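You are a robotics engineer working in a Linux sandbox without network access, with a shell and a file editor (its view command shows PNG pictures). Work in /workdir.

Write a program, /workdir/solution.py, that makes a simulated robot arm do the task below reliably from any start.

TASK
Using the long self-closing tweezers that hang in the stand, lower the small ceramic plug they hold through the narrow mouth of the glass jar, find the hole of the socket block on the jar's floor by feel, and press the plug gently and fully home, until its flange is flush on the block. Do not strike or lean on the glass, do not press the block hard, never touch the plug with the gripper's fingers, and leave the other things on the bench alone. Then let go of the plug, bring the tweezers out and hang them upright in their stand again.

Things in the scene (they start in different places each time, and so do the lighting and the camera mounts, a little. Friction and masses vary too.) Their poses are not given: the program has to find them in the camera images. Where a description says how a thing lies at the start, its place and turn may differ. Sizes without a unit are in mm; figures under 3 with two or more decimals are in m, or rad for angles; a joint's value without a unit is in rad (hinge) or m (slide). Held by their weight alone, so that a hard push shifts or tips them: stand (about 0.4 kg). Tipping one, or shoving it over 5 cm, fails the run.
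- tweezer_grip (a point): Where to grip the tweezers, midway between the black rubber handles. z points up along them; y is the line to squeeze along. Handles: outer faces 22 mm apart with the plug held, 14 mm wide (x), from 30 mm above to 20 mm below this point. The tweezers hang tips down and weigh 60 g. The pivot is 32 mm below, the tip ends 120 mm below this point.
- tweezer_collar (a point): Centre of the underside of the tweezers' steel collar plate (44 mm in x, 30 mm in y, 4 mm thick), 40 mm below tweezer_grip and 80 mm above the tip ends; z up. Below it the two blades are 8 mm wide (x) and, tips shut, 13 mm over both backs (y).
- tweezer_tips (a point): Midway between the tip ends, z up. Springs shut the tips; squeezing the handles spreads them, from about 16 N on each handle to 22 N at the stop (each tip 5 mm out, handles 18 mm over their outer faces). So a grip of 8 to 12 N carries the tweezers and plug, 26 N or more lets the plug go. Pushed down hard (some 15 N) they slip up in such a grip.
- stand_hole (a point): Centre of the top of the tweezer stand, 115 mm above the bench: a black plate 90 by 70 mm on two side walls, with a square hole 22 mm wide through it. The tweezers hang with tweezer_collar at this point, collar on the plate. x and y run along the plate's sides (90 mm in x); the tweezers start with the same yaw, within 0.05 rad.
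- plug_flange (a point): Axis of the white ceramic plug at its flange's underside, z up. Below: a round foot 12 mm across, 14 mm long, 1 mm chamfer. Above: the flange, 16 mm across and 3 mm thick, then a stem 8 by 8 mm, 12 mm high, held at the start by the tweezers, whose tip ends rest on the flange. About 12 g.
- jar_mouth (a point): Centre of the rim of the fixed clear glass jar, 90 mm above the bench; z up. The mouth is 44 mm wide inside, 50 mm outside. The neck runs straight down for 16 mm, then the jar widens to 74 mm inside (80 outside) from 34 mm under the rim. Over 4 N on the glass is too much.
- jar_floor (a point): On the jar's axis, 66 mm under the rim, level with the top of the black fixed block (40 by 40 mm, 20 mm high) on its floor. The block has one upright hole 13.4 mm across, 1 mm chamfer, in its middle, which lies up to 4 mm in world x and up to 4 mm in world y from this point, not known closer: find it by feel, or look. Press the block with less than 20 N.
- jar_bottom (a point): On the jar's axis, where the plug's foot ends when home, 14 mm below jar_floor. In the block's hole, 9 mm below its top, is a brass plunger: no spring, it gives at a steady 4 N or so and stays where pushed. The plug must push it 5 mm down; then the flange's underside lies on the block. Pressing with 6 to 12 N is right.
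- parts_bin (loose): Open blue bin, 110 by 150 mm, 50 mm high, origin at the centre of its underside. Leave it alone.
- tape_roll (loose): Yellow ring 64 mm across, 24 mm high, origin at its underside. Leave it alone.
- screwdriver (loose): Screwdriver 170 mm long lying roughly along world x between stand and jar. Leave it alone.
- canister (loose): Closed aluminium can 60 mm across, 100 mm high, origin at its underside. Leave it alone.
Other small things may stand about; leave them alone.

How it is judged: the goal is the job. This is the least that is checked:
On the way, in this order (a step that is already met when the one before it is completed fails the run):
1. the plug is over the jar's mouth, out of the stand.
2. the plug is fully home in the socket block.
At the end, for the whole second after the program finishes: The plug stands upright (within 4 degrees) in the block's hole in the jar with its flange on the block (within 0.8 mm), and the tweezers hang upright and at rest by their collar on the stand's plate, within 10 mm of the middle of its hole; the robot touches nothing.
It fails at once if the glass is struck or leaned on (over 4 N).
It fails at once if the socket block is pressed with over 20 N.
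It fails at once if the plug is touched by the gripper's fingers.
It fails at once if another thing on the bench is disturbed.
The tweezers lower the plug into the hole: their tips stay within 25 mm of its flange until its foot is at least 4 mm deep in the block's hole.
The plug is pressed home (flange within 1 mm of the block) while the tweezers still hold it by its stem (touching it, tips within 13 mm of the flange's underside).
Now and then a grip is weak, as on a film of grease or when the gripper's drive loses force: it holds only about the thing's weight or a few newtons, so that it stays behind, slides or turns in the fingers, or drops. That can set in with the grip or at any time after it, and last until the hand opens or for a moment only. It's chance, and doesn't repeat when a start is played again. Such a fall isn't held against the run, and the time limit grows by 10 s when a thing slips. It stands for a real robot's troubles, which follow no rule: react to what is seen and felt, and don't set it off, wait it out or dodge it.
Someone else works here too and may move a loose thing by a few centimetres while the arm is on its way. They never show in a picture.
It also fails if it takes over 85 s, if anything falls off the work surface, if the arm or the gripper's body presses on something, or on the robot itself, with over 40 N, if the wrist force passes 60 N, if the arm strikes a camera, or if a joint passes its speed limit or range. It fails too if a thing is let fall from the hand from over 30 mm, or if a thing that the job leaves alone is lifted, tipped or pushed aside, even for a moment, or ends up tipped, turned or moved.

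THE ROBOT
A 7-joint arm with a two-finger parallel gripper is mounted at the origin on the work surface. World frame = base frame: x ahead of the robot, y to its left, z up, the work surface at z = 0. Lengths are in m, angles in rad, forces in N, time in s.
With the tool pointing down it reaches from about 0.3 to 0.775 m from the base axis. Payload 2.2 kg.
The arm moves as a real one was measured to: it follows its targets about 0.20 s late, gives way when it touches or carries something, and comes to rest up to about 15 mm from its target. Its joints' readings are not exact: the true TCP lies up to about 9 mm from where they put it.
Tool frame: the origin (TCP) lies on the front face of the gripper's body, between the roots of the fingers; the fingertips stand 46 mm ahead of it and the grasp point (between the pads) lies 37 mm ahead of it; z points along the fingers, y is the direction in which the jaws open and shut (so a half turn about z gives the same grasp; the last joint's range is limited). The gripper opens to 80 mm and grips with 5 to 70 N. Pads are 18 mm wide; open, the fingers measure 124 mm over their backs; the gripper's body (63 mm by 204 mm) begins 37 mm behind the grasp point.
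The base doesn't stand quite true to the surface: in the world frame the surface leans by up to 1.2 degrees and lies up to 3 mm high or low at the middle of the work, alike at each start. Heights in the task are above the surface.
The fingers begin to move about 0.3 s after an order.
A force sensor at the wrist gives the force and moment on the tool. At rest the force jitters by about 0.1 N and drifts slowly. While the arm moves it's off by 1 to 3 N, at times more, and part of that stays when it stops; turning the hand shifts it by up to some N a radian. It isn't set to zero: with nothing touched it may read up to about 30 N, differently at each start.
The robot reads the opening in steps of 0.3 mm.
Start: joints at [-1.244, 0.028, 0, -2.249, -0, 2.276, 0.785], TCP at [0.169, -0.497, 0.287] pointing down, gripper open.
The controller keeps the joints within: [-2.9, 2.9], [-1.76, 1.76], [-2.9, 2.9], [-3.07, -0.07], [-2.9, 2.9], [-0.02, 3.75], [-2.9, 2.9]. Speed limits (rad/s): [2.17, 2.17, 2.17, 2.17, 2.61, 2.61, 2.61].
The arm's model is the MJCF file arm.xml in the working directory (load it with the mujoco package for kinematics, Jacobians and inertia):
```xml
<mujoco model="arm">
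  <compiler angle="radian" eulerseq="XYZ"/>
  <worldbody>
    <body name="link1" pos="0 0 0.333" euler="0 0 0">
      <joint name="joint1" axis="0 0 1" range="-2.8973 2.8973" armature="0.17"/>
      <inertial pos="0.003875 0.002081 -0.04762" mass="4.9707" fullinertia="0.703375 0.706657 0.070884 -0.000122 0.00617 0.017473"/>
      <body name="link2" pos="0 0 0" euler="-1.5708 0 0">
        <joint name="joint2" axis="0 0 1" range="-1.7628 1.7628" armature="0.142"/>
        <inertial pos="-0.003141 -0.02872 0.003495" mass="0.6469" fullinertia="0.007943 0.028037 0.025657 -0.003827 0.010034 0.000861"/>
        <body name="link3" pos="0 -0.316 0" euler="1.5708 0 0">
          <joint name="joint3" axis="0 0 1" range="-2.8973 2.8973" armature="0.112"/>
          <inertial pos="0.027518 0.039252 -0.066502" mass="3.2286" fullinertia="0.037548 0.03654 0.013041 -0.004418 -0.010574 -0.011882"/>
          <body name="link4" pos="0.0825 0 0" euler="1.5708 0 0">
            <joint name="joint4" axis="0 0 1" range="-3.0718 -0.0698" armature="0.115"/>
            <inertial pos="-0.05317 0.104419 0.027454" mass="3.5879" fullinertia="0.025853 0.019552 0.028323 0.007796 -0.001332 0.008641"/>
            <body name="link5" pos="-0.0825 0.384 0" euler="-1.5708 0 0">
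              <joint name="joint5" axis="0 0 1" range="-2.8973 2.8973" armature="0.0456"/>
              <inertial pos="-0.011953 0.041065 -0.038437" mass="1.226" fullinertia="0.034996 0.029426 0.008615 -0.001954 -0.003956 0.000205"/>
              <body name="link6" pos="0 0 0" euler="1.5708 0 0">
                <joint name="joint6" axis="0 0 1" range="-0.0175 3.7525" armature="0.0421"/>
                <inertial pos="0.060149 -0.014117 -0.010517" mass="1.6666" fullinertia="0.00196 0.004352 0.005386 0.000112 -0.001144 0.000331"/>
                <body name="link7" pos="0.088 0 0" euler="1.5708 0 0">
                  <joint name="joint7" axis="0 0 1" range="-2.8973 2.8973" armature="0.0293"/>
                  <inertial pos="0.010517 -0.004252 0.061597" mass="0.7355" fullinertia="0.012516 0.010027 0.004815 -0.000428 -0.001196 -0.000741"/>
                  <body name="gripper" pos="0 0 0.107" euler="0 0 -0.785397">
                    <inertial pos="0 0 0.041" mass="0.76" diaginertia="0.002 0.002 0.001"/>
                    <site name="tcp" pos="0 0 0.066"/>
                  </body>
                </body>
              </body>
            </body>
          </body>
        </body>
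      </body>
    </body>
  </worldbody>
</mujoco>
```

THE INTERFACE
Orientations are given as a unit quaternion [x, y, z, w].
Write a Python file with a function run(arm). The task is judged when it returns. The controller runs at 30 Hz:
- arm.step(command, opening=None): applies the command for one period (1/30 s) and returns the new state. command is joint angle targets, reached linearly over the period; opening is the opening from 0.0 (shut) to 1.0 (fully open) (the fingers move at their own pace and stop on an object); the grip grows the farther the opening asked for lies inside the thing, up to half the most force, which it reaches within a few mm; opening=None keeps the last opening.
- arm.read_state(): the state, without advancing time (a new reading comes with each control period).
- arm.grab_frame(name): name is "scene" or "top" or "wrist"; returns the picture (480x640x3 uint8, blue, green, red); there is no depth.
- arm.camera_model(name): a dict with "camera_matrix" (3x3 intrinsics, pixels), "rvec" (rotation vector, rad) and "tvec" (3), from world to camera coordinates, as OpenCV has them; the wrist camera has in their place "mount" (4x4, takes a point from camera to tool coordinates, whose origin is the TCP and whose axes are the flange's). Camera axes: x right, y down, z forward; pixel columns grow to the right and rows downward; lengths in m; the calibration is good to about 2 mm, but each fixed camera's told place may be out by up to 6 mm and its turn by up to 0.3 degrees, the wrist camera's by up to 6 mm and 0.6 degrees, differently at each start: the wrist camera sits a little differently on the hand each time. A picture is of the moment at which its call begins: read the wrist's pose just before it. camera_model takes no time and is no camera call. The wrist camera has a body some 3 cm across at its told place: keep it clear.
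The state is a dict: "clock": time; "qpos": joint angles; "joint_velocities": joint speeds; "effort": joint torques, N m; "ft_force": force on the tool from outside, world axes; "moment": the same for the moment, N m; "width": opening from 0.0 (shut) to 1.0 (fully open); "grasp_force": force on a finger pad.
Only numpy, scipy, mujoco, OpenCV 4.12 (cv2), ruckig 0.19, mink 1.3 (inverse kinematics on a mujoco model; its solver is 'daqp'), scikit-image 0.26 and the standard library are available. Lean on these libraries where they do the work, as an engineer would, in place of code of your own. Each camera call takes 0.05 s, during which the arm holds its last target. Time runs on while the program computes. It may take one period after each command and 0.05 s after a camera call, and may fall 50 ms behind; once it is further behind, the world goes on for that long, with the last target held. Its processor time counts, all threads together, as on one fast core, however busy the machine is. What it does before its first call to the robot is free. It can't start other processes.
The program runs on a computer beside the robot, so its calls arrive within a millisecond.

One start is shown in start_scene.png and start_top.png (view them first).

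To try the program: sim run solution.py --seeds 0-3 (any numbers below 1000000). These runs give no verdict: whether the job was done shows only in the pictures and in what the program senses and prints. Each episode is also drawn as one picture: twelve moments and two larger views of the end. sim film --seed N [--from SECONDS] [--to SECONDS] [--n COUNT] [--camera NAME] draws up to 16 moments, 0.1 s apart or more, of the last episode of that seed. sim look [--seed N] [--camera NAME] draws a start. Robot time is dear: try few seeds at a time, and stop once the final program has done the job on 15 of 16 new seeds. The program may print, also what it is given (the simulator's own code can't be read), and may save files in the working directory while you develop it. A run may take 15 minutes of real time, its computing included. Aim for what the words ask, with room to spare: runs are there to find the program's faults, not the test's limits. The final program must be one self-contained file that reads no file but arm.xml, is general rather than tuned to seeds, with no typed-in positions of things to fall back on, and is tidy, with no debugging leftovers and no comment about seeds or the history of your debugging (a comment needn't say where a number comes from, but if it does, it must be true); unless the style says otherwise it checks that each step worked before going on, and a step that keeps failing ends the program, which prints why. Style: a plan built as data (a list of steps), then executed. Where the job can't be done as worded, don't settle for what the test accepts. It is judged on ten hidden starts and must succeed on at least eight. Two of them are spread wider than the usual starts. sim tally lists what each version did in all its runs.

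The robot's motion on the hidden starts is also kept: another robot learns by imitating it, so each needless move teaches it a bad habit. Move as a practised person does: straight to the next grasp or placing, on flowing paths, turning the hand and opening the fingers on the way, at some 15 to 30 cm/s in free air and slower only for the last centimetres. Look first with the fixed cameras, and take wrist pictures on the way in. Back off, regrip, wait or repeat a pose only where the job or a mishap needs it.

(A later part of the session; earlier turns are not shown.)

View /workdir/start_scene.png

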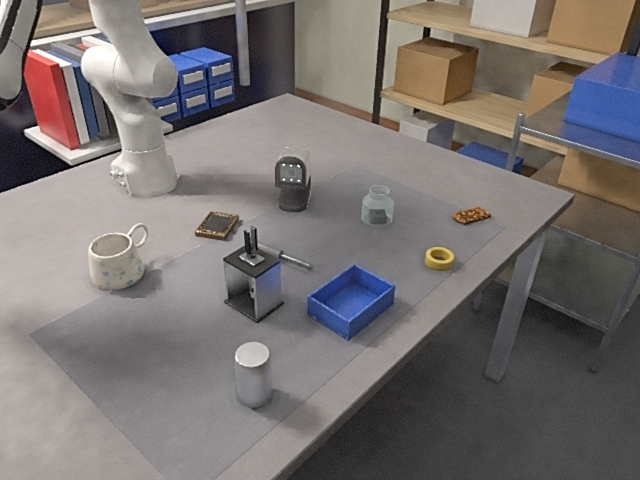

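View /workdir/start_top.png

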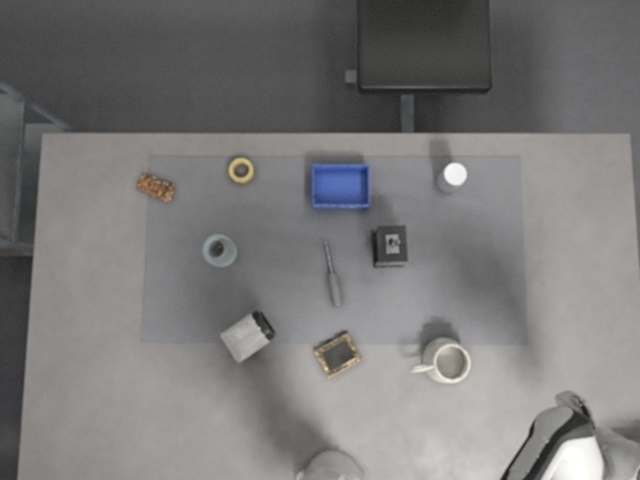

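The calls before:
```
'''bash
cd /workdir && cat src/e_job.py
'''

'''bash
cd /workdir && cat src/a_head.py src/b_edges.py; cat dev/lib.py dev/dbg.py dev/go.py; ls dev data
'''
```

```text
# ---------------------------------------------------------------------------------------------
# The steps of the job
# ---------------------------------------------------------------------------------------------

TRAVEL_SPEED = 0.27
LIFT_SPEED = 0.17
LOWER_SPEED = 0.15
TOUCH_SPEED = 0.018
CARRY_HEIGHT = 150 * MM         # of the tweezers' lowest point above the bench
LOOK_HEIGHT = 125 * MM          # of the hand above the grip point of standing tweezers
CLEAR_OPENING = 42 * MM
GRIP_PER_METRE = 15e3           # grip gained by asking for an opening inside the handles
CARRY_GRIP = 9.2
PINCH_LIMIT = 0.38              # grip times lever about the pivot (N m) that still keeps the plug
FEELING_FORCE = 5.0
PRESS_FORCE = 8.5
BUMP_FORCE = 6.0

# Shapes that the held tweezers and the fingers hide from the wrist camera, about tweezer_grip.
HIDING = [np.array([(x, y, z) for x in (-a, a) for y in (-b, b) for z in heights]) * MM
          for a, b, heights in ((9, 10, (-137, -40)), (24, 17, (-40, -36)), (10, 30, (-10, 20)))]


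class Failure(Exception):
    """A step did not work."""


class Dropped(Failure):
    """The tweezers have left the hand."""


class Job:
    """What is known of the scene, and the actions of which the plan is made."""

    def __init__(self, arm):
        self.arm = arm
        self.hand = Hand()
        self.hand.connect(arm)
        camera = arm.camera_model("wrist")
        self.intrinsics = np.array(camera["camera_matrix"])
        self.mount = TURN_OVER @ camera["mount"]
        self.last_look = 0.0
        self.stand = None           # x, y, z and yaw of stand_hole
        self.passage = None         # the same, seen from where the hand is as the flange passes it
        self.hole = None            # the mouth of the block's hole
        self.sockets = []           # sightings of the jar and the block
        self.place = "stand"        # where the tweezers last stood: "stand", "plug" or "jar"
        self.resting = None         # their pose there
        self.held = None            # their pose in the hand frame
        self.gripped = None         # the same when the grip was taken
        self.swings = None          # their latest pitches and rolls, from pictures that show them well
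        self.unseen = 0             # pictures in a row that did not show them in the hand
        self.first_touch = np.inf   # the least depth at which the plug has met resistance
        self.feelings = []          # spots yet to be tried in feeling for the hole
        self.presses = 0
        self.seated = False

    # Moving and looking -----------------------------------------------------------------------

    def follow(self, done, look=None, every=0.25, timeout=8.0):
        """Keep moving until `done()`, calling `look` now and then."""
        hand = self.hand
        deadline = hand.now + timeout
        while not done():
            if hand.now > deadline:
                raise Failure("it took too long")
            if look and hand.now - self.last_look > every:
                self.last_look = hand.now
                look()
            else:
                hand.tick()

    def arriving(self, axes, within):
        return axes.time_left(self.hand.now) < within

    def lined_up(self, within):
        """Whether the hand has finished tilting and is within so many seconds of its place."""
        return self.arriving(self.hand.xy, within) and self.arriving(self.hand.tilt, 0.05)

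    def picture(self):
        """One wrist picture, as a view of the world and a view of the hand frame."""
        hand = self.hand
        hand.tick(lead=0.025)       # evens out the hold during the camera call
        pose = hand.pose
        image = self.arm.grab_frame("wrist")
        hand.sense(self.arm.read_state())
        return (View(image, self.intrinsics, np.linalg.inv(pose @ self.mount)),
                View(image, self.intrinsics, np.linalg.inv(self.mount)))

    def local(self, length):
        """The point `length` down the held tweezers, or down from the grasp point if none are."""
        return down((0, 0, -GRASP_POINT) if self.held is None else self.held, length)

    def point(self, length):
        return apply(self.hand.pose, self.local(length))

    def steer(self, length, target, speed=TRAVEL_SPEED):
        """Send a point of the tweezers over the target."""
        hand = self.hand
        goal = hand.goal_for(self.local(length), target)[:2]
        if apart(goal, hand.xy.goal) > 0.25 * MM:
            hand.xy.aim(hand.now, goal, speed)

    def bring(self, length, height, speed, final_velocity=0.0):
        """Send a point of the tweezers to a height."""
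        hand = self.hand
        goal = hand.goal_for(self.local(length), np.array([0, 0, height]))[2]
        hand.z.aim(hand.now, goal, speed, final_velocity)

    def turn(self, yaw, over):
        """Turn the hand as near to `yaw` as the last joint allows above the given place."""
        bearing = np.arctan2(over[1], over[0])
        self.hand.yaw.aim(self.hand.now, np.clip(yaw, bearing - 1.9, bearing + 3.4), 1.2)

    def level(self, pitch, roll):
        """Tilt the hand so, unless the tilt is too slight to matter."""
        tilt = np.array([0.0 if abs(angle) < 0.05 else angle for angle in (pitch, roll)])
        if np.abs(tilt - self.hand.tilt.goal).max() > 0.015:
            self.hand.tilt.aim(self.hand.now, np.clip(tilt, -0.45, 0.45), 0.5)

    def descend(self, length, target, gate, tolerance, end, final_velocity, look):
        """Lower a point of the tweezers to `end` above `target()`.

        It passes the height `gate` above the target only if lined up within `tolerance`.
        """
        hand = self.hand
        hand.tare()
        aimed = None

        def down_there():
            nonlocal aimed
            if hand.wrench[2] > BUMP_FORCE:
                hand.halt()
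                raise Failure("bumped into something")
            point, goal = self.point(length), target()
            near_gate = gate - 2 * MM < point[2] - goal[2] < gate + 40 * MM
            wait = near_gate and apart(point, goal) > tolerance and not self.arriving(hand.xy, 0.15)
            wish = (gate, 0.0) if wait else (end, final_velocity)
            height = hand.goal_for(self.local(length), goal + (0, 0, wish[0]))[2]
            revise = abs(height - hand.z.goal[0]) > 0.5 * MM and not self.arriving(hand.z, 0.35)
            if wish != aimed or revise:
                aimed = wish
                hand.z.aim(hand.now, height, LOWER_SPEED, wish[1])
            return not wait and self.arriving(hand.z, -0.1 if final_velocity else 0.4)

        self.follow(down_there, look, 0.16)

    def come_to_rest(self):
        hand = self.hand
        hand.push = 0.0
        hand.brake()
        self.follow(lambda: self.arriving(hand.xy, -0.2) and self.arriving(hand.z, -0.2))

    # The tweezers in the hand -----------------------------------------------------------------

    @property
    def lever(self):
        """From the pads down to the tweezers' pivot."""
        return max(PIVOT - GRASP_POINT - self.held[2], 20 * MM)

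    @property
    def slipped(self):
        rise, swing = (self.held - self.gripped)[[2, 4]]
        return not -2.5 * MM < rise < 4.5 * MM or abs(swing) > 0.08 or self.hand.grip < 4

    def squeeze(self, force):
        self.hand.opening = HANDLE_WIDTH + 0.1 * MM - force / GRIP_PER_METRE

    def watch(self):
        """Follow the tweezers in the hand; returns the picture as a view of the world."""
        hand = self.hand
        world, near = self.picture()
        tips = self.point(TIPS)
        in_stand = apart(tips, self.stand) < 20 * MM and tips[2] < self.stand[2] - 10 * MM
        spread = np.clip((HANDLE_WIDTH - hand.width) / 2 * (TIPS - PIVOT) / self.lever, 0, 5 * MM)
        spread = spread if spread > 1.5 * MM else 0.0
        edges = held_edges(spread, not in_stand)
        fit = fit_held(near, edges, self.held, self.gripped)
        empty = hand.grip < 0.1
        if fit.support > (0.65 if empty else 0.5):
            behind_rim = apart(tips, self.hole) < 20 * MM and tips[2] < self.hole[2] + 35 * MM
            over_plate = apart(tips, self.stand) < 75 * MM
            marked = abs(fit.pose[4] - self.held[4]) > 0.1 and fit.support > 0.8 and not in_stand
            if marked or not (over_plate or behind_rim or spread):
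                self.swings.append(fit.pose[4:])
            if abs(fit.pose[0] - self.gripped[0]) > 2 * MM and fit.support > 0.85 and not in_stand:
                self.gripped[0] = fit.pose[0]
            self.held, self.unseen = np.r_[fit.pose[:4], np.median(self.swings, axis=0)], 0
        else:
            self.unseen += 1
            if empty or (self.unseen > 3 and fit.support < 0.3):
                raise Dropped("the tweezers have left the hand")
        if self.slipped and not self.seated:
            self.squeeze(min(PINCH_LIMIT / self.lever, CARRY_GRIP))
        if hand.insist:
            self.level(-self.held[4], 0)
        for shape in HIDING:
            world.cover(near.project(apply(placed(self.held), shape)))
        return world

    # Actions ----------------------------------------------------------------------------------

    def survey(self):
        """Calibrate the wrist camera and find the stand and the jar with the fixed cameras."""
        image = self.arm.grab_frame("wrist")
        top, scene = fixed_view(self.arm, "top"), fixed_view(self.arm, "scene")
        mount = calibrate_mount(image, self.intrinsics, self.mount, self.hand.width)
        stand = spot_stand(top, scene)
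        corner = (*BENCH_CORNER, BLOCK_HEIGHT - PLUNGER_DEPTH / 2)
        plunger, score = spot_plunger(top, corner, BENCH_SIZE, 3 * MM)
        self.hand.tick()
        if mount.support < 0.35:
            raise Failure("the wrist camera does not show the fingertips")
        if stand.support < 0.06:
            raise Failure("the stand is not to be seen")
        if score < 0.015:
            raise Failure("the jar is not to be seen")
        self.mount, self.stand = mount.pose, stand.pose
        if self.stand[3] < np.arctan2(self.stand[1], self.stand[0]) - 1.7:
            self.stand[3] += np.pi
        self.hole = np.r_[plunger[:2], BLOCK_HEIGHT]
        self.resting = np.r_[self.stand + (0, 0, COLLAR, 0), 0, 0]

    def see_standing(self, world, spread):
        """Update the tweezers' pose where they stand; says whether they were seen."""
        if self.place != "stand":
            fit = world.fit(STANDING_EDGES, self.resting, [3 * MM] * 3 + [0.05] * 3, (6, 3, 2))
        else:
            stand = fit_stand(world, self.stand, spread)
            if stand.support < 0.45:
                return False
            fit = fit_hanging(world, stand.pose, self.resting[3] - self.stand[3])
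            if fit.support > 0.45:
                if not self.sockets and apart(stand.pose, self.stand) < 25 * MM:
                    self.hole[:2] += (stand.pose - self.stand)[:2]     # the cameras' common error
                self.stand = stand.pose
        if fit.support > 0.45:
            self.resting = fit.pose
        return fit.support > 0.45

    def reach(self):
        """Bring the open fingers round the handles, along the tweezers if these lean."""
        hand = self.hand
        sightings = []              # the hand's height, and the stand and tweezers seen from it
        closing_in = False

        def aim():
            self.turn(self.resting[3], self.resting)
            self.level(*self.resting[4:])
            lean = np.linalg.norm(hand.tilt.goal)
            if not lean:
                self.steer(0, self.resting)
            elif closing_in:
                self.steer(0, self.resting, LOWER_SPEED * lean)
            else:
                self.steer(0, down(self.resting, self.resting[2] - self.point(0)[2]))

        def look():
            height = self.point(0)[2] - self.resting[2]
            if apart(hand.position, self.resting) < 0.16 and (height > 25 * MM or not sightings):
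                world, _ = self.picture()
                if world.shows(down(self.resting, COLLAR), 70) and (
                        (len(sightings) > 1 and self.see_standing(world, 0))
                        or self.see_standing(world, 45)):
                    sightings.append((height, self.stand, self.resting))
                    aim()

        hand.opening = CLEAR_OPENING
        aim()
        self.follow(lambda: self.lined_up(0.5 if sightings else -1.0), look, 0.15)
        if not sightings:
            raise Failure("the wrist camera does not show the tweezers")
        closing_in = True
        aim()
        tolerance = np.inf if hand.tilt.goal.any() else 7 * MM
        self.descend(0, lambda: self.resting[:3], 45 * MM, tolerance, 0.0, 0.0, look)
        heights, stands, poses = map(np.array, zip(*sightings))
        self.resting = np.r_[self.resting[:4], np.median(poses[-3:, 4:], axis=0)]
        self.passage = stands[np.argmin(np.abs(heights - (TIPS - COLLAR)))]

    def grip(self):
        """Close on the handles, gently enough for the tips to stay shut."""
        hand = self.hand
        self.squeeze(CARRY_GRIP)
        start = hand.now
        self.follow(lambda: hand.grip > 7 or hand.now > start + 1.3)
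        if hand.grip < 7:
            raise Failure(f"the grip is only {hand.grip:.1f} N")
        self.held = pose_of(np.linalg.inv(hand.pose) @ placed(self.resting))
        self.held[[1, 3]] = 0       # the pads centre and square the handles
        self.gripped, self.unseen = self.held.copy(), 0
        self.swings = deque([self.held[4:]], maxlen=3)
        hand.load = TWEEZER_WEIGHT

    def lift_out(self):
        """Lift the tweezers out of the stand, keeping the flange in the middle of its hole.

        The first millimetres are slow: fingers that slid far up the handles would lever the tips open.
        """
        hand = self.hand
        lowest = TIPS if self.seated else FOOT
        start = hand.position[2]

        def look():
            self.watch()
            if self.slipped:
                raise Failure("the tweezers slip")

        self.steer(TIPS, self.passage, 0.03)
        hand.z.aim(hand.now, start + 6 * MM, 0.05, 0.025)
        self.follow(lambda: hand.position[2] > start + 4.5 * MM)
        look()
        self.bring(lowest, self.stand[2] - PLATE_HEIGHT + CARRY_HEIGHT, LIFT_SPEED)
        self.follow(lambda: self.point(lowest)[2] > self.stand[2] - 5 * MM, look, 0.16)

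    def see_socket(self, world):
        """Update the hole: from the whole socket while the plug does not hide it, then from the rim."""
        if not self.sockets:
            corner = self.hole - (60 * MM, 60 * MM, PLUNGER_DEPTH / 2)
            spot, score = spot_plunger(world, corner, (120 * MM, 120 * MM), 1.5 * MM)
            if score < 0.015:
                return
            self.hole[:2] = spot[:2]
        if self.point(FOOT)[2] > self.hole[2] + 42 * MM:
            jar, block = fit_socket(world, self.hole)
< truncated lines 326-331 >
            jar = world.fit(RIM_EDGES, axis, [2 * MM, 2 * MM, 0.1 * MM], (3, 2), 0.05)
            if jar.support < 0.4:
                return
        else:
            return
        self.hole = np.r_[jar.pose[:2], 0] + np.median(self.sockets[-5:], axis=0)

    def lower_into_jar(self):
        """Carry the plug to the jar and lower it through the mouth to just above the hole."""
        hand = self.hand

        def look():
            world = self.watch()
            mouth = self.hole + (0, 0, BLOCK_TO_RIM)
            if apart(hand.position, mouth) < 0.17 and world.shows(mouth, 60):
                self.see_socket(world)
            self.steer(FOOT, self.hole)

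        self.turn(hand.yaw.goal[0], self.hole)
        self.steer(FOOT, self.hole)
        self.follow(lambda: self.lined_up(0.35 if self.sockets else -1.0), look, 0.2)
        if not self.sockets:
            raise Failure("the wrist camera does not show the socket")
        self.descend(FOOT, lambda: self.hole, BLOCK_TO_RIM + 6 * MM, 5 * MM, 6 * MM, -TOUCH_SPEED, look)

    def depth(self):
        """Of the plug's foot below the top of the block."""
        return self.hole[2] - self.point(FOOT)[2]

    def side_force(self):
        """Level force on the plug, from the moment, which is the steadier signal."""
        moment = self.hand.wrench[3:]
        return np.array([-moment[1], moment[0]]) / (GRASP_POINT + FOOT)

    def press(self):
        """Touch down, give way sideways to the chamfers, and push until the flange is on the block."""
        hand = self.hand
        hand.tare()
        hand.z.reset(hand.now, hand.z.at(hand.now), -TOUCH_SPEED)
        self.follow(lambda: hand.wrench[2] > 2 or self.depth() > HOME_DEPTH + 9 * MM, self.watch, 0.4)
        if hand.wrench[2] <= 2:
            raise Failure("the plug meets nothing")
        self.first_touch = min(self.first_touch, self.depth())
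        self.presses += 1
        hand.insist, hand.push = False, 2.5
        heights, start = deque(maxlen=7), hand.now

        def stalled():
            force = PRESS_FORCE if self.depth() > 4 * MM or self.presses > 2 else FEELING_FORCE
            hand.z.reset(hand.now, hand.position[2:], -0.01)
            rate = -9 if hand.sinking > 0.02 else np.clip(3 * (force + 0.5 - hand.wrench[2]), -20, 9)
            hand.push = np.clip(hand.push + rate * PERIOD, 0, force + 2.5)
            side = self.side_force()
            size = np.linalg.norm(side)
            if size > 0.25:
                give = side / size * min(size - 0.25, 1) * 8 * MM * PERIOD
                hand.xy.aim(hand.now, hand.xy.goal + give, 0.02)
            heights.append(hand.position[2])
            still = len(heights) == heights.maxlen and np.ptp(heights) < 0.3 * MM
            settled = size < 0.4 or self.depth() > PLUNGER_DEPTH or hand.now > start + 1.5
            return still and settled and hand.wrench[2] > force - 0.7

        self.follow(stalled, self.watch, 0.45, timeout=5)
        self.watch()
        depth, stroke = self.depth(), self.depth() - self.first_touch
        if depth < PLUNGER_DEPTH or (stroke < 2 * MM and not self.slipped and self.presses < 2):
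            raise Failure(f"the plug stopped {depth / MM:.1f} mm deep")
        print(f"  home: {depth / MM:.1f} mm deep, {stroke / MM:.1f} mm after first touch, "
              f"{hand.wrench[2]:.1f} N")
        self.seated, self.place = True, "plug"

    def feel_beside(self):
        """Lift the plug off the block and move it to the next spot at which the hole may be."""
        hand = self.hand
        inside = self.depth() > 4 * MM
        if not self.feelings:
            side = self.side_force()
            first = np.arctan2(side[1], side[0])
            self.feelings = [self.hole + radius * np.array([np.cos(first + a), np.sin(first + a), 0])
                             for radius, count in ((3 * MM, 6), (5.5 * MM, 9))
                             for a in np.arange(count) * 2 * np.pi / count]
        hand.push, hand.insist = 0.0, True
        hand.z.reset(hand.now, hand.position[2:])
        if self.presses % 4 == 3:       # feeling does not find it: take another look
            self.bring(FOOT, self.hole[2] + 55 * MM, LOWER_SPEED)
            self.follow(lambda: self.arriving(hand.z, -0.2), self.watch, 0.16)
            self.feelings = []
            return self.lower_into_jar()
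        hand.z.aim(hand.now, hand.position[2] + 5 * MM, 0.05)
        self.follow(lambda: self.arriving(hand.z, 0.1))
        if not inside:
            self.steer(FOOT, self.feelings.pop(0), 0.03)
        self.follow(lambda: self.arriving(hand.xy, -0.1) and self.arriving(hand.z, -0.25))

    def release_plug(self):
        """Spread the tips while easing off the press."""
        hand = self.hand
        hand.z.reset(hand.now, hand.position[2:])
        slipped, start = self.slipped, hand.now
        if not slipped:
            hand.opening = 14 * MM

        def spread():
            return hand.grip > 26 and hand.width < HANDLE_WIDTH - 2.5 * MM

        def done():
            hand.push *= 0.7
            return hand.now > start + 0.2 if slipped else spread() or hand.now > start + 1.2

        self.follow(done)
        hand.push, hand.insist = 0.0, True
        if slipped:
            raise Failure("the tweezers have slipped")
        if not spread():
            raise Failure(f"the tips do not open at a grip of {hand.grip:.1f} N")

    def withdraw(self):
        """Lift the tweezers off the plug and let their tips shut again."""
        hand = self.hand
        flange = self.hole[2] + 3 * MM

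        def look():
            self.watch()
            if self.slipped and self.point(TIPS)[2] < flange + 6 * MM:
                raise Failure("the tweezers stay behind")

        self.bring(TIPS, self.hole[2] - BLOCK_HEIGHT + CARRY_HEIGHT, LIFT_SPEED)
        self.follow(lambda: self.point(TIPS)[2] > flange + 10 * MM, look, 0.16)
        self.squeeze(CARRY_GRIP)
        self.follow(lambda: self.point(TIPS)[2] > self.hole[2] + BLOCK_TO_RIM - 15 * MM, look, 0.16)

    def check_plug(self):
        """While rising on through the neck, see that the plug has stayed in the block."""
        world, _ = self.picture()
        guess = world.search(FLANGE_EDGES, [self.hole], grid((3, 1), (3, 1), (0, 1)), 1.0)
        flange = world.fit(FLANGE_EDGES, guess, [2 * MM, 2 * MM, 0.2 * MM], (2, 2))
        _, brass = brass_centre(world, self.hole)
        if brass > 12 and flange.support < 0.55:
            self.seated = False
            raise Failure("the plug is not in the block")
        self.follow(lambda: self.point(TIPS)[2] > self.hole[2] + BLOCK_TO_RIM + 5 * MM, self.watch, 0.16)

    def hang(self):
        """Carry the tweezers to the stand and lower them until the collar lies on the plate."""
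        hand = self.hand

        def look():
            world = self.watch()
            in_view = self.point(COLLAR)[2] > self.stand[2] + 30 * MM
            if in_view and apart(hand.position, self.stand) < 0.12:
                stand = fit_empty_stand(world, self.stand)
                if stand.support > 0.5:
                    self.stand = stand.pose
            self.steer(np.clip(self.point(0)[2] - self.stand[2], COLLAR, TIPS), self.stand)

        self.turn(self.stand[3], self.stand)
        self.steer(TIPS, self.stand)
        self.follow(lambda: self.lined_up(0.2), look, 0.2)
        self.descend(TIPS, lambda: self.stand[:3], 6 * MM, 3 * MM, 7 * MM - TIPS + COLLAR,
                     -TOUCH_SPEED, look)
        self.settle()

    def settle(self):
        """Go on down slowly until the plate is felt."""
        hand = self.hand
        hand.tare()
        self.follow(lambda: hand.wrench[2] > 1.8 or self.point(COLLAR)[2] < self.stand[2] - 14 * MM)
        hand.halt()
        if hand.wrench[2] <= 1.8:
            self.watch()
            if abs(self.point(COLLAR)[2] - self.stand[2]) > 5 * MM:
                raise Failure("the collar does not meet the plate")
        self.place = "stand"

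    def set_down(self):
        """Lower the tweezers back onto the stand's plate."""
        if self.point(COLLAR)[2] > self.stand[2] + 9 * MM:
            self.steer(TIPS, self.stand, 0.03)
            self.bring(COLLAR, self.stand[2] + 6 * MM, LOWER_SPEED, -TOUCH_SPEED)
            self.follow(lambda: self.arriving(self.hand.z, -0.1)
                        or self.point(COLLAR)[2] < self.stand[2] + 4 * MM, self.watch, 0.2)
            self.settle()

    def let_go(self):
        """Open the fingers where the tweezers are supported."""
        hand = self.hand
        if self.held is not None:
            self.resting = pose_of(hand.pose @ placed(self.held))
        hand.opening = CLEAR_OPENING
        self.follow(lambda: hand.width > 27 * MM, timeout=2)
        self.held, hand.load = None, 0.0

    def clear_off(self):
        """Rise clear of the handles and see that the tweezers hang as they should."""
        hand = self.hand
        self.bring(0, self.stand[2] + COLLAR + 60 * MM, LIFT_SPEED)
        self.follow(lambda: self.arriving(hand.z, 0.05))
        if not self.see_standing(self.picture()[0], 9):
            raise Dropped("the tweezers do not hang in the stand")
        offset, lean = apart(self.resting, self.stand), np.linalg.norm(self.resting[4:])
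        print(f"  hanging {offset / MM:.1f} mm from the middle, leaning {np.degrees(lean):.1f} degrees")
        if offset > 8 * MM or lean > 0.08:
            raise Failure("the tweezers hang askew")

    def back_off(self):
        """Rise to where the work can be seen afresh."""
        hand = self.hand
        hand.push, hand.insist = 0.0, True
        if self.held is None:
            hand.opening = CLEAR_OPENING
            self.bring(0, self.resting[2] + LOOK_HEIGHT, LIFT_SPEED)
        else:
            self.bring(TIPS if self.seated else FOOT, CARRY_HEIGHT, LIFT_SPEED)
        self.follow(lambda: self.arriving(hand.z, 0.1))

    def find_dropped(self):
        """Look for the tweezers in the stand or the jar, whichever is the nearer."""
        hand = self.hand
        hand.push, hand.load, hand.insist, self.held = 0.0, 0.0, True, None
        hand.opening = CLEAR_OPENING
        self.follow(lambda: hand.width > 27 * MM, timeout=2)
        near_jar = apart(hand.position, self.hole) < apart(hand.position, self.stand)
        self.bring(0, PLATE_HEIGHT + COLLAR + 90 * MM, LIFT_SPEED)
        self.follow(lambda: self.arriving(hand.z, 0.2))
        self.level(0, 0)
        self.steer(0, self.hole if near_jar else self.stand)
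        self.follow(lambda: self.arriving(hand.xy, -0.2) and self.arriving(hand.z, -0.2))
        world, _ = self.picture()
        if near_jar:
            fit = fit_in_jar(world, self.hole, hand.yaw.goal[0])
        else:
            fit = max((fit_hanging(world, self.stand, turn) for turn in (-0.48, -0.24, 0, 0.24, 0.48)),
                      key=lambda fit: fit.support)
        if fit.support < 0.62:
            raise Failure("the tweezers have fallen, and stand neither in the stand nor in the jar")
        self.resting = fit.pose
        upright = np.linalg.norm(fit.pose[4:]) < 0.08 and apart(down(fit.pose, TIPS), self.hole) < 5 * MM
        self.place = "stand" if not near_jar else "plug" if upright else "jar"

    def draw_out(self):
        """Draw leaning tweezers straight out through the middle of the jar's mouth."""
        hand = self.hand
        lowest = TIPS if self.seated else FOOT
        way = self.hole + (0, 0, BLOCK_TO_RIM) - self.point(lowest)
        beyond = self.point(lowest) + 1.15 * way
        self.steer(lowest, beyond, 0.08 * np.linalg.norm(way[:2]) / way[2] + 1e-3)
        self.bring(lowest, beyond[2], 0.08)
        self.follow(lambda: self.arriving(hand.z, 0.3))
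        self.bring(lowest, self.hole[2] - BLOCK_HEIGHT + CARRY_HEIGHT, LIFT_SPEED)
        self.follow(lambda: self.arriving(hand.z, 0.2))
        self.watch()


# ---------------------------------------------------------------------------------------------
# The plan
# ---------------------------------------------------------------------------------------------

# When a step fails, its remedy is carried out and the plan goes on from `resume` (by default the
# step itself).  A step that has failed `tries` times ends the program.
Step = namedtuple("Step", "action remedy resume tries", defaults=((), None, 3))

REGRIP = (Job.let_go, Job.reach, Job.grip)

PLAN = [
    Step(Job.survey),
    Step(Job.reach, [Job.back_off]),
    Step(Job.grip, [Job.let_go], Job.reach, tries=4),
    Step(Job.lift_out, [Job.set_down, Job.let_go], Job.reach, tries=4),
    Step(Job.lower_into_jar, [Job.back_off]),
    Step(Job.press, [Job.feel_beside], tries=15),
    Step(Job.release_plug, REGRIP, tries=4),
    Step(Job.withdraw, REGRIP, Job.release_plug),
    Step(Job.check_plug, [Job.back_off], Job.lower_into_jar),
    Step(Job.hang, [Job.back_off], tries=4),
    Step(Job.let_go),
    Step(Job.clear_off, [Job.reach, Job.grip, Job.lift_out], Job.hang),
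]

# Remedy and resumption after a drop, by where the tweezers are found and whether the plug is seated.
AFTER_DROP = {
    ("stand", False): ((), Job.reach),
    ("stand", True): ((), Job.clear_off),
    ("plug", False): ((Job.reach, Job.grip), Job.press),
    ("plug", True): ((Job.reach, Job.grip), Job.release_plug),
    ("jar", False): ((Job.reach, Job.grip, Job.draw_out), Job.lower_into_jar),
    ("jar", True): ((Job.reach, Job.grip, Job.draw_out), Job.hang),
}


def execute(job):
    """Work through the plan; raises Failure with the reason if the job has to be given up."""
    order = [step.action for step in PLAN]
    tries = {step.action: step.tries for step in PLAN}
    failures = Counter()
    index, remedy = 0, ()
    while index < len(PLAN):
        step = PLAN[index]
        try:
            for action in (*remedy, step.action):
                print(f"{job.hand.state['clock']:5.1f} s  {action.__name__}")
                action(job)
            index, remedy = index + 1, ()
        except Failure as failure:
            print(f"  failed: {failure}")
            job.hand.brake()
            failures[action] += 1
            if failures[action] >= tries.get(action, 3):
                raise Failure(f"{action.__name__} keeps failing: {failure}") from None
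            if isinstance(failure, Dropped):
                job.find_dropped()
                remedy, resume = AFTER_DROP[job.place, job.seated]
            elif action in remedy and action in (Job.reach, Job.grip):
                remedy = (Job.let_go, Job.back_off, *remedy[remedy.index(Job.reach):])
                resume = step.action
            else:
                remedy, resume = step.remedy, step.resume or step.action
            index = order.index(resume)


def run(arm):
    job = Job(arm)
    try:
        execute(job)
        print("Done: the plug is home and the tweezers hang in their stand.")
    except Failure as failure:
        print(f"Stopped: {failure}.")
        job.come_to_rest()
```

```text
"""Seat a ceramic plug in the socket at the bottom of a glass jar, using self-closing tweezers.

The fixed cameras find the stand and the jar roughly.  The wrist camera, calibrated against the
fingertips, refines them on the way in and watches the tweezers in the hand.  The wrist force
guards the descents and controls the press.  The job itself is the list PLAN at the end.
"""
from collections import Counter, deque, namedtuple

import cv2
import mink
import mujoco
import numpy as np
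import ruckig
from scipy.spatial.transform import Rotation

cv2.setNumThreads(1)

MM = 1e-3
PERIOD = 1 / 30

# The things, from their descriptions.
PLATE_HEIGHT = 115 * MM         # top of the stand above the bench
BLOCK_HEIGHT = 24 * MM          # top of the socket block above the bench
BLOCK_TO_RIM = 66 * MM
PLUNGER_DEPTH = 9 * MM
HOME_DEPTH = 14 * MM
HANDLE_WIDTH = 22 * MM
PIVOT = 32 * MM                 # lengths down the tweezers from their grip point
COLLAR = 40 * MM
TIPS = 120 * MM
FOOT = 137 * MM                 # the end of the held plug's foot
TWEEZER_WEIGHT = 0.65

# The gripper.
GRASP_POINT = 37 * MM
FULL_OPENING = 80 * MM

# The "hand frame" used throughout is the tool frame turned over, so that its z points up.
TURN_OVER = np.diag([1.0, -1.0, -1.0, 1.0])


def placed(pose):
    """Transform for (x, y, z, yaw, pitch, roll); angles left out are zero."""
    angles = np.r_[pose[3:], np.zeros(6 - len(pose))]
    matrix = np.eye(4)
    matrix[:3, :3] = Rotation.from_euler("ZYX", angles).as_matrix()
    matrix[:3, 3] = pose[:3]
    return matrix


def pose_of(matrix):
    return np.r_[matrix[:3, 3], Rotation.from_matrix(matrix[:3, :3]).as_euler("ZYX")]


def apply(matrix, points):
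    return np.asarray(points) @ matrix[:3, :3].T + matrix[:3, 3]


def down(pose, length):
    """The point `length` below the origin of a pose, along its own axis."""
    return apply(placed(pose), (0, 0, -length))


def apart(a, b):
    """Level distance between two points."""
    return np.linalg.norm(a[:2] - b[:2])


# ---------------------------------------------------------------------------------------------
# Fitting outlines to pictures
# ---------------------------------------------------------------------------------------------

Fit = namedtuple("Fit", "pose support")


def line(start, end, pieces, dark=(0, 0, 0)):
    """An edge as rows of (start, end, direction to its darker side or zero if unknown)."""
    points = np.linspace(start, end, pieces + 1)
    return np.stack([points[:-1], points[1:], np.tile(dark, (pieces, 1))], axis=1) * MM


def mirrored(*edges):
    """The edges together with their mirror images in y."""
    edges = np.concatenate(edges)
    return np.concatenate([edges, edges * (1, -1, 1)])


def moved(edges, offset):
    return edges + np.array([offset, offset, (0, 0, 0)])


def circle(radius, z, pieces, inside=0):
    """A level circle; `inside` is 1 if it is darker inside, -1 if darker outside."""
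    angles = np.linspace(0, 2 * np.pi, pieces + 1)
    radial = np.c_[np.cos(angles), np.sin(angles), 0 * angles]
    points = radial * radius / np.cos((angles[1] - angles[0]) / 2) ** 0.67 + (0, 0, z)
    dark = -inside * (radial[:-1] + radial[1:]) / 2
    return np.stack([points[:-1], points[1:], dark], axis=1) * MM


class View:
    """A picture and the projection into it from the frame in which things are looked for."""

    def __init__(self, image, intrinsics, camera_from_frame):
        self.image = image
        self.projection = intrinsics @ camera_from_frame[:3]
        self.eye = np.linalg.inv(camera_from_frame)[:3, 3]
        self.grey = np.sqrt(cv2.cvtColor(image, cv2.COLOR_BGR2GRAY).astype(np.float32) + 4)
        self.covered = np.zeros(image.shape[:2], np.uint8)

    def cover(self, pixels):
        """Leave out of all fits what lies within the hull of these pixels."""
        cv2.fillConvexPoly(self.covered, cv2.convexHull(pixels.astype(np.int32)), 1)

    def shows(self, point, margin):
        u, v = self.project(point[:3])
        return margin < u < self.image.shape[1] - margin and margin < v < self.image.shape[0] - margin

    def project(self, points):
        h = apply(self.projection, points)
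        return h[..., :2] / h[..., 2:]

    def on_level(self, pixel, z):
        """The point at height z that is seen at `pixel`."""
        ray = np.linalg.solve(self.projection[:, :3], [*pixel, 1])
        return self.eye + ray * (z - self.eye[2]) / ray[2]

    def overhead(self, corner, size, cell):
        """Log colours on the level plane through `corner`; columns run in x and rows in y."""
        plane = np.array([[cell, 0, corner[0]], [0, cell, corner[1]], [0, 0, corner[2]], [0, 0, 1]])
        patch = cv2.warpPerspective(
            self.image, self.projection @ plane, tuple(int(round(s / cell)) for s in size),
            flags=cv2.INTER_LINEAR | cv2.WARP_INVERSE_MAP, borderMode=cv2.BORDER_REPLICATE)
        return np.log(patch.astype(np.float32) + 5)

    def trace(self, edges, placement):
        """Pixel ends of the edges, their normals, and the expected sign of the slope across."""
        ends = self.project(apply(placement, edges[:, :2]))
        along = ends[:, 1] - ends[:, 0]
        normals = along[:, ::-1] * (1, -1) / (np.linalg.norm(along, axis=1)[:, None] + 1e-9)
        darker = self.project(apply(placement, edges[:, 0] + edges[:, 2])) - ends[:, 0]
        signs = -np.sign(np.sum(darker * normals, axis=1)) * edges[:, 2].any(axis=1)
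        return ends, normals, signs

    def search(self, edges, poses, shifts, blur, cap=0.15):
        """The one of `poses`, moved by one of `shifts`, that puts the edges on the most contrast."""
        smooth = cv2.GaussianBlur(self.grey, (0, 0), blur)
        slopes = [cv2.Sobel(smooth, -1, *axis, scale=1 / 8) * (1 - self.covered)
                  for axis in ((1, 0), (0, 1))]
        moves = (shifts @ self.projection[:, :3].T).astype(np.float32)
        scores = []
        for placement in map(placed, poses):
            _, normals, signs = self.trace(edges, placement)
            base = apply(self.projection, apply(placement, edges[:, :2].mean(axis=1)))
            u, v, w = (moves[:, k, None] + base[:, k].astype(np.float32) for k in range(3))
            across = sum(cv2.remap(slope, u / w, v / w, cv2.INTER_LINEAR) * normal
                         for slope, normal in zip(slopes, normals.T.astype(np.float32)))
            across = np.maximum(np.where(signs == 0, np.abs(across), across * signs), 0)
            scores.append((across / (across + cap)).mean(axis=1))
        best, shift = np.unravel_index(np.argmax(scores), np.shape(scores))
        return np.r_[poses[best][:3] + shifts[shift], poses[best][3:]]

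    def edge_offsets(self, ends, normals, signs, reach, floor):
        """Distance along each normal to the best edge within reach, and its trust (0 to 1)."""
        offsets = np.arange(-reach - 1, reach + 1.1, 0.5)
        along = np.linspace(ends[:, 0], ends[:, 1], 7, axis=1)
        pixels = along[:, :, None] + offsets[:, None] * normals[:, None, None]
        values = cv2.remap(self.grey, pixels.reshape(len(ends), -1, 2).astype(np.float32), None,
                           cv2.INTER_LINEAR, borderMode=cv2.BORDER_REPLICATE)
        profile = values.reshape(len(ends), 7, -1).mean(axis=1)
        slope = (profile[:, 3:] - profile[:, :-3]) / 1.5
        offsets = offsets[:-3] + 0.75
        slope = np.where(signs[:, None] == 0, np.abs(slope), slope * signs[:, None])
        inner = slope[:, 1:-1]
        peaks = inner * ((inner >= slope[:, :-2]) & (inner > slope[:, 2:]) & (inner > 0))
        best = np.argmax(np.sqrt(peaks) * np.exp(-(offsets[1:-1] / reach) ** 2), axis=1)
        rows = np.arange(len(ends))
        left, top, right = (slope[rows, best + k] for k in range(3))
        refined = 0.25 * (right - left) / np.maximum(2 * top - left - right, 1e-6)
        strength = peaks[rows, best] ** 2
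        return offsets[best + 1] + np.clip(refined, -0.5, 0.5), strength / (strength + floor ** 2)

    def fit(self, edges, pose, sigmas, reaches=(5, 3, 2), floor=0.1):
        """Robust least squares of `pose`, whose start is trusted to `sigmas`, on the edges."""
        start, pose = np.array(pose, float), np.array(pose, float)
        prior = np.diag(1 / np.square(sigmas))
        pixels = self.project(apply(placed(pose), edges[:, :2].mean(axis=1))).astype(np.float32)
        hidden = cv2.remap(self.covered, pixels[None], None, cv2.INTER_NEAREST, borderValue=1)[0]
        edges = edges[hidden == 0]
        if len(edges) < 8:
            return Fit(pose, 0.0)
        middles = edges[:, :2].mean(axis=1)
        for reach in reaches:
            ends, normals, signs = self.trace(edges, placed(pose))
            offsets, trust = self.edge_offsets(ends, normals, signs, reach, floor)
            here = self.project(apply(placed(pose), middles))
            jacobian = np.stack(
                [np.sum((self.project(apply(placed(pose + d), middles)) - here) * normals, axis=1)
                 for d in np.eye(len(pose)) * 1e-5], axis=1) / 1e-5
            step = np.zeros(len(pose))
            for scale in np.array([0.6, 0.4, 0.25, 0.25]) * reach:
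                weights = trust / (1 + ((offsets - jacobian @ step) / scale) ** 2)
                step = np.linalg.solve((jacobian.T * weights) @ jacobian + prior,
                                       (jacobian.T * weights) @ offsets + prior @ (start - pose))
            pose += step
        return Fit(pose, np.mean(trust * (np.abs(offsets - jacobian @ step) < 1)))


def grid(*axes):
    """All shifts on a grid given by (half range, pitch) in mm for x, y and z."""
    ticks = [np.arange(-half, half + pitch / 2, pitch) for half, pitch in axes]
    return np.stack(np.meshgrid(*ticks), axis=-1).reshape(-1, 3) * MM


import sys,pickle,time; sys.path.insert(0,'dev'); sys.path.insert(0,'.')
from solution import *
from explore import fk
np.set_printoptions(precision=2,suppress=True,linewidth=170)
def load(fn):
    d=pickle.load(open(fn,'rb')); m=d['cams']['wrist']; K=m['camera_matrix']; P=[(p[0],p[1],np.load(p[2]) if isinstance(p[2],str) else p[2]) for p in d['pics'] if p[0]=='wrist']
    mount=calibrate_mount(P[0][2],K,TURN_OVER@m['mount'],P[0][1]['width']*.08).pose; out=[]
    for _,s,img in P:
        p,R=fk(s['qpos']); T=np.eye(4); T[:3,:3]=R@TURN_OVER[:3,:3]; T[:3,3]=p
        out.append((s['clock'],View(img,K,np.linalg.inv(T@mount)),View(img,K,np.linalg.inv(mount)),T,s))
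    return out
def near_t(F,t): return min(F,key=lambda f:abs(f[0]-t))
def draw(v,items,z=4,box=(130,400,235,385)):
    im=cv2.resize(v.image,None,fx=z,fy=z,interpolation=cv2.INTER_CUBIC)
    for edges,pose,col in items:
      for a,b in (v.trace(edges,placed(pose))[0]+.5)*z-.5: 
        cv2.line(im,tuple(((a*.8+b*.2)*16).astype(int)),tuple(((b*.8+a*.2)*16).astype(int)),col,1,cv2.LINE_AA,4)
    return im[box[0]*z:box[1]*z,box[2]*z:box[3]*z]

def extras(fn,names,t0=0,t1=99):
    for t,n,r,g in pickle.load(open(fn,'rb'))['extra']:
        if n in names and t0<=t<=t1:
            print('%.2f'%t,n,*( [r[0]*1e3,round(float(r[1]),2),round(g,1)] if n!='fit_socket' else [r[0][0]*1e3,round(r[0][1],2),r[1][0]*1e3,round(r[1][1],2)]))
import sys; sys.path.insert(0,'dev'); sys.path.insert(0,'.')
import numpy as np, traceback,json,os; np.set_printoptions(precision=1,suppress=True,linewidth=170)
import solution as S; from rec import Rec
def run(arm):
    arm=Rec(arm); J=[]
    init=S.Job.__init__
    def i2(s,a): init(s,a); arm.hand=s.hand; J.append(s); arm.job=s
    S.Job.__init__=i2
    for n in ('fit_held','fit_stand','fit_empty_stand','fit_hanging','fit_socket','fit_in_jar','calibrate_mount','spot_plunger','spot_stand'):
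        def w(*a,_f=getattr(S,n),_n=n):
            r=_f(*a); import copy; arm.extra.append((arm.hand.now,_n,copy.deepcopy(tuple(map(tuple,r)) if _n=='fit_socket' else tuple(r)),arm.hand.grip)); return r
        setattr(S,n,w)
    def wrap(f):
        def g(j):
            try: f(j)
            finally:
                n=f.__name__; h=j.hand
                if n=='grip' and j.held is not None: print('      held',j.held*1e3,'off',(j.resting[:4]-j.stand)*1e3,'stand',j.stand*1e3)
                if n=='lift_out': print('      held',j.held*1e3, round(h.grip,1))
                if n=='lower_into_jar': print('      held',j.held*1e3,'hole',j.hole*1e3,len(j.sockets),np.std(j.sockets[-6:],0)*1e3)
                if n=='press': print('      foot-hole (hand)',(j.point(S.FOOT)-j.hole)@h.pose[:3,:3]*1e3,'touch %.1f'%(j.first_touch*1e3),'side',j.side_force())
                if n=='check_plug' and hasattr(j,'debug'): print('      plug',j.debug)
                if n=='hang': print('      collar-stand',(j.point(S.COLLAR)-j.stand[:3])*1e3,j.held*1e3)
        g.__name__=f.__name__; return g
    W={}; m=lambda f:None if f is None else W.setdefault(f,wrap(f))
    S.PLAN[:]=[S.Step(m(s.action),[m(f) for f in s.remedy],m(s.resume),s.tries) for s in S.PLAN]
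    for k,(r,f) in list(S.AFTER_DROP.items()): S.AFTER_DROP[k]=([m(x) for x in r],m(f))
    S.Job.reach=m(S.Job.reach); S.Job.grip=m(S.Job.grip)
    if os.path.exists('dev/inject.py'): exec(open('dev/inject.py').read(),dict(arm=arm,S=S,np=np))
    try: S.run(arm)
    except Exception: traceback.print_exc(file=sys.stdout)
    finally:
        sup=[e[2][1] for e in arm.extra if e[1]=='fit_held']
        if sup: print('      held support min/median',round(min(sup),2),round(np.median(sup),2))
        arm.save()
import sys,subprocess,re,os
prog,seeds,pre=sys.argv[1:4]
o=subprocess.run(['sim','run',prog,'--seeds',seeds],capture_output=True,text=True); out=o.stdout+o.stderr
s=None
for l in out.splitlines():
    m=re.match(r'seed (\d+)',l)
    if m: s=m.group(1)
    m=re.search(r'FILE (\S+)',l)
    if m: os.rename(m.group(1),f'data/{pre}_{s}.pkl')
    else: print(l)
data:
ex2_0.pkl
ex_0.pkl
i_10.pkl
i_6.pkl
lean2.pkl
p
r_1.pkl
r_10.pkl
r_2.pkl
r_2001.pkl
r_2003.pkl
r_3.pkl
r_4.pkl
r_5.pkl
r_6.pkl
r_7.pkl
r_8.pkl
r_9.pkl
start_0.pkl
start_1.pkl
start_10.pkl
start_11.pkl
start_12.pkl
start_13.pkl
start_14.pkl
start_15.pkl
start_2.pkl
start_3.pkl
start_4.pkl
start_5.pkl
start_6.pkl
start_7.pkl
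start_8.pkl
start_9.pkl

dev:
build.sh
c1.py
c2.py
c3.py
dbg.py
ex2.py
explore.py
f1.py
fuzz.py
go.py
ident.py
ident2.py
inject_off.py
lib.py
model.py
plot.py
probe.py
rec.py
scenario.json
show.py
t.sh
tune.py
tune2.py
v1.py
v2.py
v3.py
v4.py
v5.py
v6.py
v7.py
v8.py
v9.py
```

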